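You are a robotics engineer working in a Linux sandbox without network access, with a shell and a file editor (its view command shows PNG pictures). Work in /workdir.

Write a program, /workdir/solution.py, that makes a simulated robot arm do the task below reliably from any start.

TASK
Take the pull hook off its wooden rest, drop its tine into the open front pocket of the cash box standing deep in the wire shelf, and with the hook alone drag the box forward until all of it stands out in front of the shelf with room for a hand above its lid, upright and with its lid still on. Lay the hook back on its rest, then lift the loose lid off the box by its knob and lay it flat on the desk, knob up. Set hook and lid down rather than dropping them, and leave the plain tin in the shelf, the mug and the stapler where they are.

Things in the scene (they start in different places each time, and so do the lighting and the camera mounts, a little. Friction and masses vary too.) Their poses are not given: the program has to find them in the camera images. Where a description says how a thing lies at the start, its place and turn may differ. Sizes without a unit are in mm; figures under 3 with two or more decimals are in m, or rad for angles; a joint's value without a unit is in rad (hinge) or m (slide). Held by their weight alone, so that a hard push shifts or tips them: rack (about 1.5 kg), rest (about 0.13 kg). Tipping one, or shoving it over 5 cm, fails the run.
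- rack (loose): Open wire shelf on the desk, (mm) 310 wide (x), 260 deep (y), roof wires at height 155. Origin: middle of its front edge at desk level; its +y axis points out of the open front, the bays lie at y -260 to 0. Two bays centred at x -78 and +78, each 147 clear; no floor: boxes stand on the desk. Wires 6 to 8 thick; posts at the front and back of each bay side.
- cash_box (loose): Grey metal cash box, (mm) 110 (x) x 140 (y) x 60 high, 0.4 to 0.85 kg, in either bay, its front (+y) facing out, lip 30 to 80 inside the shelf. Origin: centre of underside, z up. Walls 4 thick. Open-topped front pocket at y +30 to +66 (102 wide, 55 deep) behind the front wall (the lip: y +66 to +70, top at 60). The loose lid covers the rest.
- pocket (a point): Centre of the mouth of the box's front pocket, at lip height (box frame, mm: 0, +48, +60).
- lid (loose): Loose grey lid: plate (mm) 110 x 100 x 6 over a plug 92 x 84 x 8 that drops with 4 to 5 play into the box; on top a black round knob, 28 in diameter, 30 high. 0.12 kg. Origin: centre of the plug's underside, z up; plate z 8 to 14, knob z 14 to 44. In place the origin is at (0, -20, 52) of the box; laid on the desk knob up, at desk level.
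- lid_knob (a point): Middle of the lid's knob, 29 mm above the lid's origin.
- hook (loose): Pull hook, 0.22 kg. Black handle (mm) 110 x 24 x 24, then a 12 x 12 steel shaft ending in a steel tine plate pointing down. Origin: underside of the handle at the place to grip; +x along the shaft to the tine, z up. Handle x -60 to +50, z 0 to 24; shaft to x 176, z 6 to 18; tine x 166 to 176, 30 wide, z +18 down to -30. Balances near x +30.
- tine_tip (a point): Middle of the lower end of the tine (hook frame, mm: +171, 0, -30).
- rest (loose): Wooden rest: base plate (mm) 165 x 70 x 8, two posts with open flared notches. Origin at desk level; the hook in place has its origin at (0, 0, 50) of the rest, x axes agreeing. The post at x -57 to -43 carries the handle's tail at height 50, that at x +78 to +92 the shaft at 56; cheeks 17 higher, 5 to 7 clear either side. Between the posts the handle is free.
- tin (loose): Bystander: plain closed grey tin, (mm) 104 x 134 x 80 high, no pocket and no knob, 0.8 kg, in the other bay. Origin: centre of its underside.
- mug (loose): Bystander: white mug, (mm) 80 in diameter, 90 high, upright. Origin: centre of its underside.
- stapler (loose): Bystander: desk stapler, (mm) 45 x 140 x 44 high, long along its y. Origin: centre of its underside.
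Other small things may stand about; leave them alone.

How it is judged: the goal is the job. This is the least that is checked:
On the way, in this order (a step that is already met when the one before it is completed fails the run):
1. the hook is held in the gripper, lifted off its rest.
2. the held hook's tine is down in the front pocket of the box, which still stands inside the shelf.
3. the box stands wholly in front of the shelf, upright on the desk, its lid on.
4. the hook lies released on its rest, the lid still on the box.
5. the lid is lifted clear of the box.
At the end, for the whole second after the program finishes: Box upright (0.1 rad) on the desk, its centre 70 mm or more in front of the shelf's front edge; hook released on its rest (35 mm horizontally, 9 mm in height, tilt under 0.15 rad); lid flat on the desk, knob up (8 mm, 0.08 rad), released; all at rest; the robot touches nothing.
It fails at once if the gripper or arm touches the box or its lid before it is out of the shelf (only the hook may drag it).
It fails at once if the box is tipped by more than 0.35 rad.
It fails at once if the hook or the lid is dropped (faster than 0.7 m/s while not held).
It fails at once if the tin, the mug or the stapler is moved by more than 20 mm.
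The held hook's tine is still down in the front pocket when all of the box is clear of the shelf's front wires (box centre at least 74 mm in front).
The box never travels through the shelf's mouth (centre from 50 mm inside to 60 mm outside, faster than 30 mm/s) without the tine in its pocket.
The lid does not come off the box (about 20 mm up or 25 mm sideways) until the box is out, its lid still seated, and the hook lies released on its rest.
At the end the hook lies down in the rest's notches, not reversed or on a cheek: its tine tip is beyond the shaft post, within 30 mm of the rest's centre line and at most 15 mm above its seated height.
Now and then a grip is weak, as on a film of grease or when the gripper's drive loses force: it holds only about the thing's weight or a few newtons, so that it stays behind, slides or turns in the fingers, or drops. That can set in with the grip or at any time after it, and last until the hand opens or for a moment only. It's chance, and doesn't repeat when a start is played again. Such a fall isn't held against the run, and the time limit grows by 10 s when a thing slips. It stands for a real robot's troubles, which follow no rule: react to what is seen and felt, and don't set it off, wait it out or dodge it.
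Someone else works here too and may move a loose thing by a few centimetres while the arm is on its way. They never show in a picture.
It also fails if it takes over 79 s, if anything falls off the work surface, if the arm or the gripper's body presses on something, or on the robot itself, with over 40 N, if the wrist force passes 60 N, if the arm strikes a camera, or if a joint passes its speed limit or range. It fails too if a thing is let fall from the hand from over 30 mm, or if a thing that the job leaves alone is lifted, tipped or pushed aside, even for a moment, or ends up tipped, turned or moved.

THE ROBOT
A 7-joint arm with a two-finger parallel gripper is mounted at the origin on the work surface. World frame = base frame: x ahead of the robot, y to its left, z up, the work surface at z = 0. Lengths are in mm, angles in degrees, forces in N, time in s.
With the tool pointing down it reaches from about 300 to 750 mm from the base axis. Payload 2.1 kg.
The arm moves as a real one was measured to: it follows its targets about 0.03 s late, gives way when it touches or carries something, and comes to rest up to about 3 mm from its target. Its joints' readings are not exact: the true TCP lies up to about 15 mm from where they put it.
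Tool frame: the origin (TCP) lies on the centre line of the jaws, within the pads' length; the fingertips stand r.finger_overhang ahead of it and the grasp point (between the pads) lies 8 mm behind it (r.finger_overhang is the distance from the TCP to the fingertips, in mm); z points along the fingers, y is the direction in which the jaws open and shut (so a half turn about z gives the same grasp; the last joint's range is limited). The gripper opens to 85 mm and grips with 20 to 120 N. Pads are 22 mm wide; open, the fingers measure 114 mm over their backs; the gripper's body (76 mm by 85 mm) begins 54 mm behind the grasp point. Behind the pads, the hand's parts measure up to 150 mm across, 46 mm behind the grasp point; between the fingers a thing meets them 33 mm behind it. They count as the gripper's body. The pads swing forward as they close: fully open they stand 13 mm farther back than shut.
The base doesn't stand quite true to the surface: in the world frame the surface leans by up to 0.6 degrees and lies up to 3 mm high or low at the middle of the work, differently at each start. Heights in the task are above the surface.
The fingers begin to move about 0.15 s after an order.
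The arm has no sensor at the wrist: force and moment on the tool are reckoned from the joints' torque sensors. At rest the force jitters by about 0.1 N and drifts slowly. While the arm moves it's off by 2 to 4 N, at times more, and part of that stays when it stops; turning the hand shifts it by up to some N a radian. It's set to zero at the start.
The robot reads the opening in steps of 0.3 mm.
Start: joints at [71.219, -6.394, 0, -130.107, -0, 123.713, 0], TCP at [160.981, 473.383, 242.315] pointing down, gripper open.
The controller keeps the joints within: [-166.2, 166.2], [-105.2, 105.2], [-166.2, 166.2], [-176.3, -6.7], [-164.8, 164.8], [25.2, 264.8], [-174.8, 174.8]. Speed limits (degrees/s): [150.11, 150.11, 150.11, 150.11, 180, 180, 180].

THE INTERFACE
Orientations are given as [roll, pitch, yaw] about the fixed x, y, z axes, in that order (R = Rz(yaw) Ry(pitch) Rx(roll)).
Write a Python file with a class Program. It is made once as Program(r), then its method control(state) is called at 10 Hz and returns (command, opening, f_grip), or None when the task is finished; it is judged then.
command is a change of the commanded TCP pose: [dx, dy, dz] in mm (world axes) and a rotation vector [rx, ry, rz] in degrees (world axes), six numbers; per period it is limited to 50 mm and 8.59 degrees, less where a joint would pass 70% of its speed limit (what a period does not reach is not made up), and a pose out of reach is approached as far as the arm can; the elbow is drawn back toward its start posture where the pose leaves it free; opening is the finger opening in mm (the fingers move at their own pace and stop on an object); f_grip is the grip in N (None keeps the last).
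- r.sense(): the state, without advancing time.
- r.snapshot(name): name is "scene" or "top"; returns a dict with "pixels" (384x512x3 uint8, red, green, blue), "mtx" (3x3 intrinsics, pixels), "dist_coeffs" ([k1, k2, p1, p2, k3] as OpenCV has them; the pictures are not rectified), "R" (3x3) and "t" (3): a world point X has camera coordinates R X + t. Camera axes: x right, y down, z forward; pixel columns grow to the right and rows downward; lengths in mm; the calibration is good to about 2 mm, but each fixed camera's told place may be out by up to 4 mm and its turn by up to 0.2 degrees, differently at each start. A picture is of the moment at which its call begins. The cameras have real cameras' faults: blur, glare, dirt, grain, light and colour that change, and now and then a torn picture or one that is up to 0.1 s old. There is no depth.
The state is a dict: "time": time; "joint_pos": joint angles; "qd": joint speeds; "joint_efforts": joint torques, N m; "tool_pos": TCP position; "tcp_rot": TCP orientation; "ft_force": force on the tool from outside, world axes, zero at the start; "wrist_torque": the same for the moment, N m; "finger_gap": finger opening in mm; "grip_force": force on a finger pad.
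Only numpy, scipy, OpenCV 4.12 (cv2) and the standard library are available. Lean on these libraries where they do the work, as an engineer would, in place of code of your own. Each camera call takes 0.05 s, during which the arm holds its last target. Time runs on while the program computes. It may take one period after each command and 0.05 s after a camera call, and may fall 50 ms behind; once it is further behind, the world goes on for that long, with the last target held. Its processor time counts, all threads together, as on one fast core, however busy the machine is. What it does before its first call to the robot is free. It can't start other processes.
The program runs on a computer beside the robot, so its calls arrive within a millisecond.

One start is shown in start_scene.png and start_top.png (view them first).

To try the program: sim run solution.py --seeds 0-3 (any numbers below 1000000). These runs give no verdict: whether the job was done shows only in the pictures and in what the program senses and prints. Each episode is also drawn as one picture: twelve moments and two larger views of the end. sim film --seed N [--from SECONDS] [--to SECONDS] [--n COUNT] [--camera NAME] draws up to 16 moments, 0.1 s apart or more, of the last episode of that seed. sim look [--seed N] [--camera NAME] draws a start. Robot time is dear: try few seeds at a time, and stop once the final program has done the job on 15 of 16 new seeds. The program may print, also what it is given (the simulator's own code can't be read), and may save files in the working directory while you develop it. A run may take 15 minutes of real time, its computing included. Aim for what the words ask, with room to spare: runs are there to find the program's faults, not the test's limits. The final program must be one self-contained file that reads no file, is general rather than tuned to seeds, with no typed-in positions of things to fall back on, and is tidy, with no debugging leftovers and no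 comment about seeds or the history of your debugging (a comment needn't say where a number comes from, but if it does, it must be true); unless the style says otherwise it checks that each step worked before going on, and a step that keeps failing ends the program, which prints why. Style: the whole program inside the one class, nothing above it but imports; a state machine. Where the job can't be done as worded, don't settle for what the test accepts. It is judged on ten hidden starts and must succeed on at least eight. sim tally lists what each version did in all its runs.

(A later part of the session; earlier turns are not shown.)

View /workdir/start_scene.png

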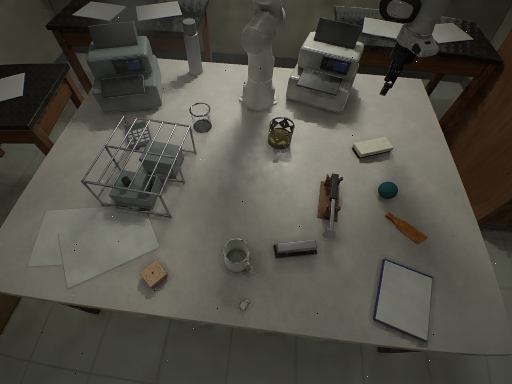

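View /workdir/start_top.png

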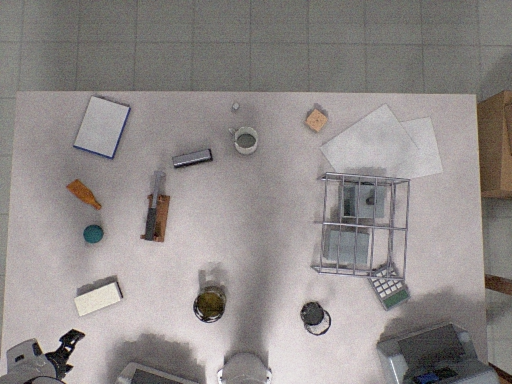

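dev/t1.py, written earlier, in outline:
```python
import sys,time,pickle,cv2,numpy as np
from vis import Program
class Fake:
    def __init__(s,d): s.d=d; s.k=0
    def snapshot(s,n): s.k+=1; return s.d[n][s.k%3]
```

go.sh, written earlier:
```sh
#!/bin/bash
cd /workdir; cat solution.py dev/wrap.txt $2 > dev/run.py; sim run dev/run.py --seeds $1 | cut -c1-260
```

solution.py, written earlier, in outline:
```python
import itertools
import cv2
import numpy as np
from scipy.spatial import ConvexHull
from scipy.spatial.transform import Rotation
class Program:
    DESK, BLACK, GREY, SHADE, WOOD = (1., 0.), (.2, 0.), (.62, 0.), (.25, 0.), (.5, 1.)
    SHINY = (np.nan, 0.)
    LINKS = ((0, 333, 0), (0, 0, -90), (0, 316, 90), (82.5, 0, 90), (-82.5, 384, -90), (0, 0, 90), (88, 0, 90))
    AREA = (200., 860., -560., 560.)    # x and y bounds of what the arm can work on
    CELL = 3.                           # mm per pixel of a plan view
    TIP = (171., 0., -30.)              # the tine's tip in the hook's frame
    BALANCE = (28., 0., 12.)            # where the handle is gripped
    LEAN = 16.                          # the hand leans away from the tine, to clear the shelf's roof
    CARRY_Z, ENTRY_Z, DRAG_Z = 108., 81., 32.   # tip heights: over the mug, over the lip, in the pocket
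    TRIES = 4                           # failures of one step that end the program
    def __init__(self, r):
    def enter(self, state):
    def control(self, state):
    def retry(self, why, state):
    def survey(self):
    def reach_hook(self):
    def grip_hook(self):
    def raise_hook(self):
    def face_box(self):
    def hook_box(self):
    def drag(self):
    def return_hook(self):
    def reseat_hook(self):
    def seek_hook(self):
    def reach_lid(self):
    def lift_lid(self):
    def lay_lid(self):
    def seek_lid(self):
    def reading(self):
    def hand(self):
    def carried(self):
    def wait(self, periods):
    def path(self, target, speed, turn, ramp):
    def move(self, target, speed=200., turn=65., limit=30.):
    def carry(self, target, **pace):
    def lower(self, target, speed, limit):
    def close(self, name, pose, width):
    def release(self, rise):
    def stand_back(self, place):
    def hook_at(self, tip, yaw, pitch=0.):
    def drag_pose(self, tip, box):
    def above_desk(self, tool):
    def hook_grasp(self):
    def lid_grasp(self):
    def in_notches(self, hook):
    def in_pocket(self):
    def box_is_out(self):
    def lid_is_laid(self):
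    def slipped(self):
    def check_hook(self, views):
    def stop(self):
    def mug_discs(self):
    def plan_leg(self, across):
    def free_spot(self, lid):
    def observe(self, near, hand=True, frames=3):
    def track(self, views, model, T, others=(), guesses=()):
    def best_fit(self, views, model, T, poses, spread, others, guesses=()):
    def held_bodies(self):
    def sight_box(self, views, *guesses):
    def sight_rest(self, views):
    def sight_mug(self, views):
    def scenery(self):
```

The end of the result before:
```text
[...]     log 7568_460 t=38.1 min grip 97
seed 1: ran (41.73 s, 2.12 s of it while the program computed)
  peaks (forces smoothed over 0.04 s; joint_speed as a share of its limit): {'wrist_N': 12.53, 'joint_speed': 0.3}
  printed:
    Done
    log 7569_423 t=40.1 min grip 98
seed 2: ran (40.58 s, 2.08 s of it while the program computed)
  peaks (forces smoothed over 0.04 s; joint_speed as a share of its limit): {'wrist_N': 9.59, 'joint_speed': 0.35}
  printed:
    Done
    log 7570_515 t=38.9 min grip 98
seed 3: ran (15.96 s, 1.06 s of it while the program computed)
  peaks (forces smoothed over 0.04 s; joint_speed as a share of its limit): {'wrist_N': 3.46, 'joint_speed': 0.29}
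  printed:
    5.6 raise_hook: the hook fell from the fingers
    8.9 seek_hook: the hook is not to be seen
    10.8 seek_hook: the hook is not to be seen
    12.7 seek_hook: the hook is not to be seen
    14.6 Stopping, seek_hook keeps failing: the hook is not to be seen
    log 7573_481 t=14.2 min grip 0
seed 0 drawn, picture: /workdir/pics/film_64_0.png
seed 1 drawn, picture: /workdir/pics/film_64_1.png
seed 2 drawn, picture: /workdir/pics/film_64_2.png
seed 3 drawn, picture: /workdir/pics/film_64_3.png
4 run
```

```bash
cd /workdir; cat > dev/lg.py <<'E'
import pickle,sys,glob,numpy as np
np.set_printoptions(precision=1,suppress=True)
log,_=pickle.load(open(glob.glob(f'/workdir/data/**/run_{sys.argv[1]}*.pkl',recursive=True)[0],'rb'))
for s,st,c,h in log:
    if float(sys.argv[2])<=st['time']<=float(sys.argv[3]): print('%.1f'%st['time'],s,h,st['tool_pos'],st['tool_pos']-c[:3,3],st['ft_force'],round(st['finger_gap'],1),round(st['grip_force'],1))
E
python3 dev/lg.py 7573 4.2 7; sim film --seed 3 --from 4.6 --to 7 --n 6; sim tally
```

```text
4.2 reach_hook None [511.8 364.9  61.7] [-1.  -0.6  0.4] [-0.7 -2.6 -0.5] 56.0 0.0
4.3 reach_hook None [512.1 365.3  59.8] [-0.8 -0.2 -1.6] [-2.  -3.5 -1.3] 56.0 0.0
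4.4 reach_hook None [513.1 366.   60.9] [ 0.3  0.5 -0.4] [-1.8 -3.1 -0.4] 56.0 0.0
4.7 grip_hook None [513.2 366.1  61. ] [ 0.3  0.6 -0.3] [-2.3 -2.7 -0.6] 56.0 0.0
4.8 grip_hook None [513.2 366.2  60.9] [ 0.3  0.6 -0.4] [-2.3 -2.4 -0.4] 50.1 0.0
4.9 grip_hook None [513.2 366.   60.8] [ 0.4  0.5 -0.5] [-2.2 -1.9 -0.1] 35.3 0.0
5.0 grip_hook None [513.5 366.2  61.3] [0.6 0.7 0. ] [-2.8 -2.  -3.5] 22.7 97.6
5.1 grip_hook None [513.  365.9  61.2] [ 0.1  0.4 -0.1] [ 1.  -2.3 -2.6] 22.7 98.2
5.2 raise_hook hook [513.1 366.1  61.7] [ 0.2  0.5 -3.2] [ 0.9 -1.8 -5.7] 22.7 98.2
5.3 raise_hook hook [513.3 366.3  66.1] [ 0.4  0.7 -6.2] [ 0.7 -2.1 -5.4] 23.8 19.3
5.4 raise_hook hook [514.  366.9  77.6] [ 1.1  1.2 -5.7] [ 0.1 -4.2 -3.8] 23.8 10.8
5.5 raise_hook hook [514.3 366.8  93.2] [ 1.4  1.1 -4.7] [-0.  -3.  -2.5] 21.0 0.0
5.6 raise_hook hook [514.1 366.9 109.4] [ 1.1  1.1 -3.1] [ 0.4 -2.3 -3.2] 5.0 0.0
5.7 seek_hook None [513.2 366.1 118.4] [0.3 0.3 5.9] [-0.1 -2.9  0.7] 0.0 0.0
5.8 seek_hook None [512.2 365.3 114.4] [-0.7 -0.4  1.9] [ 0.9 -2.7 -1.4] 5.9 0.0
5.9 seek_hook None [512.5 365.8 110.7] [-0.5  0.  -1.9] [-0.5 -2.5 -3.6] 20.7 0.0
6.0 seek_hook None [513.1 366.2 111.6] [ 0.2  0.4 -0.9] [ 0.1 -2.2 -1. ] 35.8 0.0
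6.1 seek_hook None [513.3 366.4 112.3] [ 0.4  0.6 -0.2] [-0.5 -0.7 -1.3] 50.7 0.0
6.2 seek_hook None [513.3 366.5 113.3] [ 0.4  0.7 -3.6] [ 0.3 -1.2 -2.3] 56.0 0.0
6.3 seek_hook None [513.7 366.9 120.1] [ 0.7  1.1 -5.6] [ 0.9 -3.8 -3. ] 56.0 0.0
6.4 seek_hook None [514.1 367.1 133.4] [ 1.   1.2 -5.3] [ 1.2 -2.1 -3.2] 56.0 0.0
6.5 seek_hook None [514.3 367.  150.7] [ 1.2  0.9 -5.6] [-0.5 -2.3 -3.5] 56.0 0.0
6.6 seek_hook None [514.5 366.8 169.5] [ 1.3  0.6 -4.2] [-0.6 -1.6 -2.4] 56.0 0.0
6.7 seek_hook None [514.1 366.7 185.5] [ 0.8  0.4 -1.3] [-1.8 -3.1 -2.2] 56.0 0.0
6.8 seek_hook None [513.9 366.6 195.1] [ 0.5  0.3 -0.5] [-0.9 -2.7 -2.8] 56.0 0.0
6.9 seek_hook None [514.  366.7 199.2] [ 0.6  0.3 -0.6] [-0.4 -2.  -2.8] 56.0 0.0
7.0 seek_hook None [514.  366.8 200.2] [0.6 0.4 0.3] [-0.7 -2.8 -2.6] 56.0 0.0
picture: /workdir/pics/part_0_3.png
version 1, dev/cap.py: 16 runs, on seeds 0-15; peak wrist force 0 N, highest fall 0 mm, largest shift of a thing to be left alone 0 mm
version 2, dev/exp.py: 2 runs, on seeds 5-6; peak wrist force 4 N, highest fall 0 mm, largest shift of a thing to be left alone 0 mm
version 3, dev/exp.py: 1 runs, on seeds 3; peak wrist force 4 N, highest fall 0 mm, largest shift of a thing to be left alone 0 mm
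version 4, dev/cap.py: 40 runs, on seeds 16-55; peak wrist force 0 N, highest fall 0 mm, largest shift of a thing to be left alone 0 mm
version 5, dev/run.py: 5 runs, on seeds 0-3,5; peak wrist force 12 N, highest fall 0 mm, largest shift of a thing to be left alone 0 mm
The program as it stands hasn't run.
```

```bash
cd /workdir; cat > dev/vw.py <<'E'
import sys,glob; sys.path.insert(0,'/workdir'); sys.path.insert(0,'/workdir/dev')
import pickle,cv2,numpy as np
from t1 import draw
from solution import Program
np.set_printoptions(precision=1,suppress=True,linewidth=200)
class Fake:
    finger_overhang=11.
    def __init__(s,L): s.L=L; s.k=0
    def sense(s): return s.L['now']
    def snapshot(s,n):
        x=dict(s.L['shots'][n]); s.k+=1; x['pixels']=x['pixels'][s.k%len(x['pixels'])]; return x
def load(tag): return pickle.load(open(glob.glob(f'/workdir/data/**/run_{tag}*.pkl',recursive=True)[0],'rb'))[1]
def restore(L):
    p=Program(Fake(L)); vars(p).update({k:v for k,v in L['keep'].items() if v is not None}); return p
if __name__=='__main__':
    looks=load(sys.argv[1]); cols=[]
    for k in eval(sys.argv[2]):
        L=looks[k]; p=restore(L); v=p.look()
        if L['fits']: v[1]['eye']=L['fits'][-1][3]
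        best={}
        for n,F,sc,_ in L['fits']:
            if n not in('hand','rack_model') and (n not in best or sc>1.08*best[n][1]): best[n]=(F,sc)
        B=[(getattr(p,n),F) for n,(F,_) in best.items()]
        c=eval(sys.argv[3]) if len(sys.argv)>3 else p.apply(B[-1][1],B[-1][0]['centre']) if B else L['now']['tool_pos']
        cols.append(np.vstack([draw(p,w,B,c,h=60,k=4) for w in v]))
    cv2.imwrite('/workdir/pics/z.png',np.hstack(cols))
E
python3 dev/vw.py 7573 '[2,3]' '[500,360,50]'; mv data/run_* data/old; dev/go.sh 6-9
```

View /workdir/pics/z.png

```text
seed 6: ran (40.45 s, 2.05 s of it while the program computed)
  peaks (forces smoothed over 0.04 s; joint_speed as a share of its limit): {'wrist_N': 14.45, 'joint_speed': 0.35}
  printed:
    Done
    log 26493_431 t=38.8 min grip 98
seed 7: ran (41.27 s, 2.17 s of it while the program computed)
  peaks (forces smoothed over 0.04 s; joint_speed as a share of its limit): {'wrist_N': 10.53, 'joint_speed': 0.33}
  printed:
    Done
    log 26492_391 t=39.6 min grip 98
seed 8: ran (43.02 s, 1.92 s of it while the program computed)
  peaks (forces smoothed over 0.04 s; joint_speed as a share of its limit): {'wrist_N': 6.9, 'joint_speed': 0.41}
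  printed:
    33.4 lift_lid: the lid fell from the fingers
    36.3 seek_lid: the lid is not to be seen knob up
    38.1 seek_lid: the lid is not to be seen knob up
    39.9 seek_lid: the lid is not to be seen knob up
    41.7 Stopping, seek_lid keeps failing: the lid is not to be seen knob up
    log 26495_392 t=41.4 min grip 0
seed 9: ran (41.31 s, 2.01 s of it while the program computed)
  peaks (forces smoothed over 0.04 s; joint_speed as a share of its limit): {'wrist_N': 10.44, 'joint_speed': 0.4}
  printed:
    Done
    log 26494_423 t=39.7 min grip 98
seed 6 drawn, picture: /workdir/pics/film_68_6.png
seed 7 drawn, picture: /workdir/pics/film_68_7.png
seed 8 drawn, picture: /workdir/pics/film_68_8.png
seed 9 drawn, picture: /workdir/pics/film_68_9.png
4 run
```

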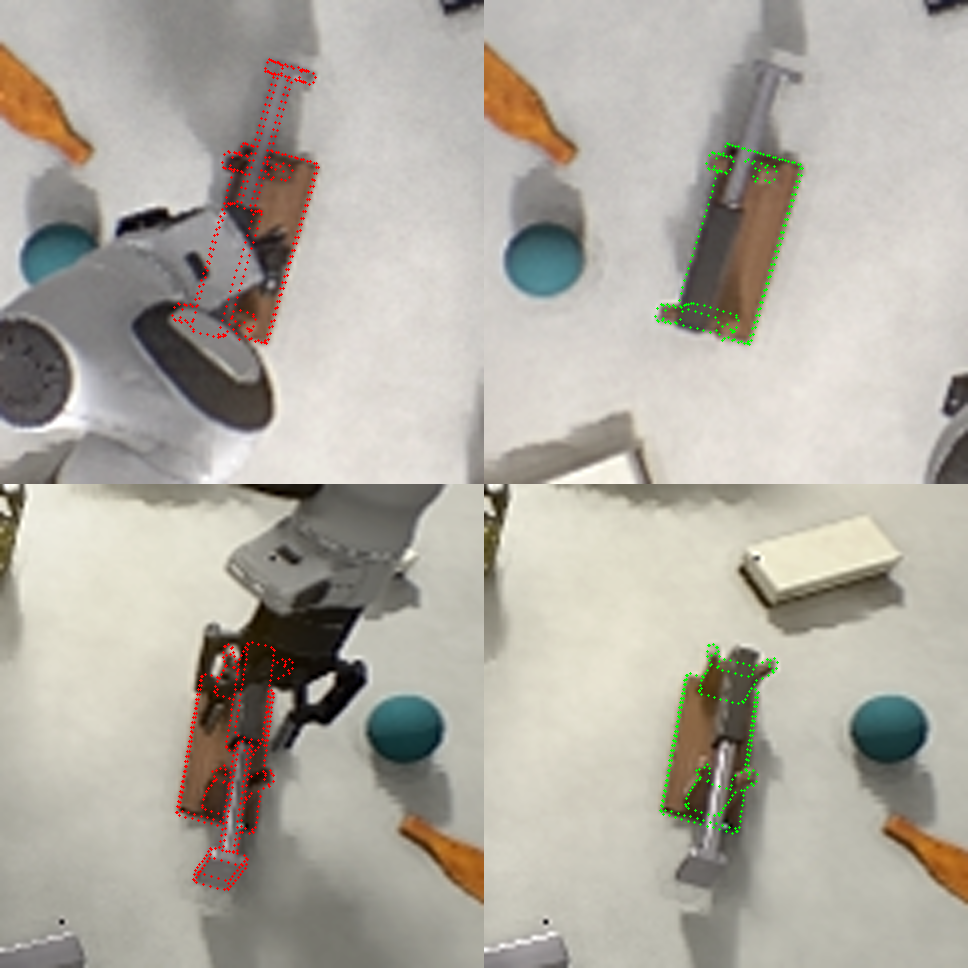

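```bash
cd /workdir; python3 dev/lg.py 26495 32.2 33.6; python3 dev/vw.py 26495 '[-5,-4]' '[460,0,50]'; for f in data/run_*.txt data/old/run_75*.txt; do echo $f; grep -E "lower|leg" $f | cut -c1-170; done
```

View /workdir/pics/z.png

```text
32.2 reach_lid None [459.5 -40.5  89.4] [-0.3  0.4 -0.8] [ 3.5  9.4 -0.1] 66.1 0.0
32.3 reach_lid None [459.8 -40.5  89.8] [-0.   0.4 -0.4] [ 3.8  9.9 -0.2] 66.1 0.0
32.4 reach_lid None [459.8 -40.5  89.8] [-0.   0.4 -0.4] [ 3.5  9.1 -0.7] 60.2 0.0
32.5 reach_lid None [459.8 -40.3  89.7] [-0.   0.6 -0.5] [ 2.   8.9 -0.6] 45.4 0.0
32.6 reach_lid None [460.  -40.2  89.8] [ 0.1  0.7 -0.5] [ 2.3  9.  -1.6] 30.2 0.0
32.7 reach_lid None [460.7 -40.1  90.9] [0.8 0.8 0.7] [ 3.   8.5 -1.4] 24.9 98.3
32.8 reach_lid None [460.  -40.1  90.4] [0.1 0.8 0.2] [4.5 8.6 0.6] 24.9 98.6
32.9 lift_lid lid [460.1 -40.   90.8] [ 0.3  0.8 -2. ] [ 4.1  8.5 -2.5] 27.4 16.3
33.0 lift_lid lid [460.2 -39.8  93.5] [ 0.3  1.  -4.4] [ 3.7  9.9 -3.8] 27.7 6.7
33.1 lift_lid lid [460.6 -39.7 101.3] [ 0.8  1.  -4.3] [ 3.8  9.6 -2.3] 27.7 4.6
33.2 lift_lid lid [460.7 -39.7 111.9] [ 0.8  0.8 -4. ] [ 4.   8.5 -4.5] 27.2 4.5
33.3 lift_lid lid [461.  -39.9 123.2] [ 1.   0.5 -2.9] [ 3.3 10.  -2.5] 12.0 0.0
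33.4 lift_lid lid [460.6 -39.9 132.4] [ 0.7  0.3 -1.4] [ 3.9  8.6 -1.6] 0.0 0.0
33.5 seek_lid None [460.2 -39.8 136.2] [0.3 0.4 2.4] [ 4.2 10.  -1.8] 0.0 0.0
data/run_26492_391.txt
  lower False short by -1.5 Fz [ 0.8  1.3  2.2  0.5  0.7  4.4  1.7 -0.1  1.6  2.8  0.1  1.7] 
  lower False short by -1.8 Fz [-1.6 -0.9 -0.5 -0.8 -0.9 -0.2 -0.  -0.3 -0.8 -0.8 -0.9 -0.8] thing z 74.2
  leg from [  85.4 -125.6    0.     0.     0.     4.4] across -1 to [ 79.6 -91.2   0.    0.    0.    5.8] mug [291.4  85.   -0.    0.   -0.  115.6]
  leg from [ 80.5 -88.8   0.   -0.    0.    7.2] across -4 to [75.9 -9.5 -0.   0.   0.   2.9] mug [291.4  85.   -0.    0.   -0.  115.6]
  leg from [ 73.2 -11.5   0.    0.   -0.    2.9] across -1 to [71.4 68.4 -0.   0.   0.   1.3] mug [291.4  85.   -0.    0.   -0.  115.6]
  leg from [70.9 66.4  0.   0.   0.   3.1] across 2 to [ 70.4 116.4   0.    0.    0.    2.7] mug [291.4  85.   -0.    0.   -0.  115.6]
  lower True short by 15.4 Fz [-1.4 -1.4 -1.3 -0.5 -0.4 -0.6 -0.8 -1.4  0.  17.3  5.5  3.1] thing z 53.4
  lower False short by -1.1 Fz [1.8 3.  0.5 3.  3.3 2.5 0.2 1.4 2.4 1.7 1.3 1. ] 
  lower True short by 13.4 Fz [ 0.4  0.6 -0.   0.5  2.2 -0.1 -0.7 -1.3  0.8 12.   9.5  6.7] thing z -2.6
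data/run_26493_431.txt
  lower False short by -1.5 Fz [1.  2.2 1.9 0.5 1.6 3.  1.3 2.7 1.4 2.1 2.6 2.2] 
  lower False short by -1.8 Fz [-0.9 -0.6  0.7  0.9 -0.2  0.2  1.5  0.4  0.5  0.9 -0.3 -0.8] thing z 74.3
  leg from [ -70.8 -116.6    0.    -0.    -0.    -0.1] across -2 to [-71.5 -36.6   0.    0.    0.   -0.7] mug [120.5 161.3   0.    0.    0.   49.5]
  leg from [-70.9 -37.8   0.   -0.   -0.    0.8] across -2 to [-71.8  42.2   0.    0.    0.   -0.2] mug [120.5 161.3   0.    0.    0.   49.5]
  leg from [-70.2  40.5   0.    0.    0.    2.4] across -2 to [-71.9 115.4  -0.    0.    0.    0.7] mug [120.5 161.3   0.    0.    0.   49.5]
  lower True short by 11.6 Fz [ 1.7  2.   1.3 -1.  -0.8  0.8  0.8 -0.3 -0.5 11.2  5.5  3.6] thing z 49.6
  lower False short by -1.2 Fz [2.6 2.9 0.5 1.5 2.5 1.8 1.7 0.7 1.9 2.2 0.8 1.2] 
  lower True short by 14.9 Fz [ 0.6 -0.  -0.2  1.8 -0.2 -0.4  1.6 49.4  4.1 14.4 14.9 10.2] thing z -1.1
data/run_26494_423.txt
  lower False short by -1.7 Fz [-1.  -1.  -3.  -0.9  0.   0.9 -0.7 -2.2 -0.1 -0.6 -2.9 -0.5] 
  lower False short by -1.8 Fz [-4.3 -4.4 -3.2 -1.8 -1.9 -2.  -2.  -2.  -1.5 -2.8 -1.1 -2. ] thing z 74.2
  leg from [ -73.6 -103.7   -0.     0.     0.     4.9] across -2 to [-76.5 -24.    0.    0.    0.    2.1] mug [174.3 239.8   0.   -0.   -0.  140. ]
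  leg from [-77.3 -23.2   0.    0.   -0.    2.5] across -3 to [-79.6  56.6   0.    0.    0.    0.3] mug [174.3 239.8   0.   -0.   -0.  140. ]
  leg from [-79.   56.8   0.   -0.   -0.    2. ] across -1 to [-80.  116.7   0.    0.    0.    1. ] mug [174.3 239.8   0.   -0.   -0.  140. ]
  lower True short by 13.0 Fz [-2.1 -2.9 -2.4 -3.8 -1.7 -1.8 -2.5  4.2 -0.5  6.3  7.8  5.9] thing z 51.0
  lower False short by -1.2 Fz [-1.  -0.1 -2.2 -1.3 -0.8 -0.3 -0.3 -1.  -0.1  0.5 -0.8  0.5] 
  lower True short by 15.0 Fz [-0.7 -0.1 -1.6 -2.1 -1.5 -2.1 -2.3 -1.  -0.7 44.2  2.6  2.8] thing z -1.0
data/run_26495_392.txt
  lower False short by -1.6 Fz [-1.9 -1.3 -1.9 -1.1  1.  -1.3  0.  -0.7 -1.7 -0.4 -0.8 -1.2] 
  lower False short by -1.5 Fz [-3.5 -5.7 -5.4 -3.8 -3.5 -3.2 -3.3 -2.3 -3.  -2.7 -3.2 -2.8] thing z 74.6
  leg from [ -70.9 -129.6    0.     0.     0.     1.2] across -2 to [-72.1 -49.7   0.    0.    0.    0. ] mug [218.   42.6  -0.    0.   -0.   99.9]
  leg from [-69.5 -49.7   0.   -0.    0.    1.4] across -7 to [-73.   29.9  -0.    0.    0.   -1.9] mug [218.   42.6  -0.    0.   -0.   99.9]
  leg from [-71.8  28.5   0.    0.   -0.    0.6] across -7 to [-74.9 108.2  -0.    0.    0.   -2.4] mug [218.   42.6  -0.    0.   -0.   99.9]
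  lower True short by 13.5 Fz [-2.2 -1.7 -3.5 -2.4 -3.1 -2.9 -1.3  2.6  1.3  5.4  6.5  4.3] thing z 51.4
  lower False short by -0.8 Fz [-0.3 -0.1 -2.4 -0.4  0.5  2.  -1.7 -0.3  0.3 -0.  -1.3 -0.1] 
data/old/run_7568_460.txt
  lower False short by -1.5 Fz [0.2 1.  2.3 2.1 2.  2.1 0.5 2.8 2.4 1.8 2.  1.8] 
  lower False short by -1.8 Fz [-2.8 -2.3 -0.9  0.4 -0.2 -0.8  0.3 -0.8 -0.2 -0.   0.1  0.8] thing z 74.2
  leg from [  84.5 -100.7    0.     0.     0.    -0.4] across -1 to [ 84.1 -20.7   0.    0.    0.   -0.7] mug [246.8 133.9   0.   -0.   -0.  118.4]
  leg from [ 77.7 -19.   -0.    0.    0.    1.4] across 5 to [79.1 60.9  0.   0.   0.   2.7] mug [246.8 133.9   0.   -0.   -0.  118.4]
  leg from [79.4 58.7 -0.  -0.  -0.   5.4] across 8 to [ 80.  113.7   0.    0.    0.    6. ] mug [246.8 133.9   0.   -0.   -0.  118.4]
  lower True short by 18.0 Fz [-0.9 -0.7 -0.8 -0.6  0.  -0.2 -1.  -0.3  0.9  7.8  6.2  4.7] thing z 56.0
  lower False short by -1.2 Fz [ 2.7  1.4 -1.4  1.   2.1  2.9  1.4  2.7  1.2  1.3  0.5 -0.1] 
  lower True short by 13.9 Fz [ 0.3  1.   0.1  0.6  0.9  2.1  0.9  2.1 -0.7  9.8 10.9  8.4] thing z -2.1
data/old/run_7569_423.txt
  lower False short by -1.5 Fz [-1.4  1.6 -0.1 -0.3  0.5  1.1 -0.  -1.5 -0.8 -1.4  1.4 -0.7] 
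  lower False short by -2.0 Fz [-2.2 -3.8 -1.6 -1.5 -1.4 -2.7 -1.8 -2.  -2.5 -0.4 -2.6 -0.6] thing z 74.1
  leg from [  78.9 -145.9    0.    -0.     0.    -1.2] across -1 to [ 78.9 -65.9   0.    0.    0.   -1.2] mug [205.1  87.1   0.   -0.   -0.   25.9]
  leg from [ 78.9 -64.8  -0.   -0.   -0.   -1.7] across -1 to [79.1 15.2  0.   0.   0.  -1.5] mug [205.1  87.1   0.   -0.   -0.   25.9]
  leg from [78.3 15.1  0.   0.  -0.  -1.7] across -1 to [78.7 95.1  0.   0.   0.  -1.3] mug [205.1  87.1   0.   -0.   -0.   25.9]
  leg from [78.2 93.5 -0.  -0.  -0.  -2.1] across -1 to [ 78.3 113.4   0.    0.    0.   -2. ] mug [205.1  87.1   0.   -0.   -0.   25.9]
  lower True short by 11.6 Fz [-2.9 -2.7 -0.9 -0.7 -1.9 -3.5 -0.9 -1.6 -3.1  9.7  2.9  0.9] thing z 49.6
  lower False short by -1.2 Fz [0.7 0.5 0.4 1.3 2.1 0.6 1.7 0.1 1.9 2.3 0.3 0.4] 
  lower True short by 15.0 Fz [ 0.1 -0.9 -1.1 -0.2  0.  -0.8 -0.2 23.4  2.1 12.1 12.1  7.5] thing z -1.0
data/old/run_7570_515.txt
  lower False short by -1.5 Fz [-1.6  0.4  1.5  1.   1.1  1.9  1.6 -0.8  2.3  2.1 -0.2  1.9] 
  lower False short by -2.0 Fz [-3.2 -3.3 -1.6 -1.5 -0.7 -2.4 -1.6 -1.4 -0.7 -0.8 -1.7 -1.6] thing z 74.1
  leg from [  74.6 -116.4    0.     0.     0.    -1.5] across -2 to [ 74.6 -36.4   0.    0.    0.   -1.6] mug [266.3 180.3   0.    0.   -0.   29.3]
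  leg from [ 77.3 -34.1   0.    0.   -0.   -1.5] across -6 to [75.4 45.8 -0.   0.   0.  -3.3] mug [267.1 171.4   0.    0.   -0.   37.3]
  leg from [77.3 45.6 -0.   0.   0.  -1.4] across -7 to [ 75.3 115.5   0.    0.    0.   -3.3] mug [266.3 180.3   0.    0.   -0.   29.3]
  lower True short by 16.3 Fz [-1.6 -2.8 -1.3 -0.8 -0.7 -2.  -1.1 -3.2 -1.   4.2  5.7  4. ] thing z 54.2
  lower False short by -1.3 Fz [ 0.6  0.9 -0.6  0.3  1.2 -0.1  1.   0.9  0.2  1.8  0.3 -0.3] 
  lower True short by 13.6 Fz [-0.1  1.1 -0.4 -0.8 -0.1 -0.6 -0.3  0.  -0.2  7.7  9.5  6.6] thing z -2.4
data/old/run_7573_481.txt
  lower False short by -1.6 Fz [-1.8 -0.6 -0.  -1.1 -2.5  0.7 -0.7 -1.5 -0.2 -0.1 -0.5 -1.3]
```

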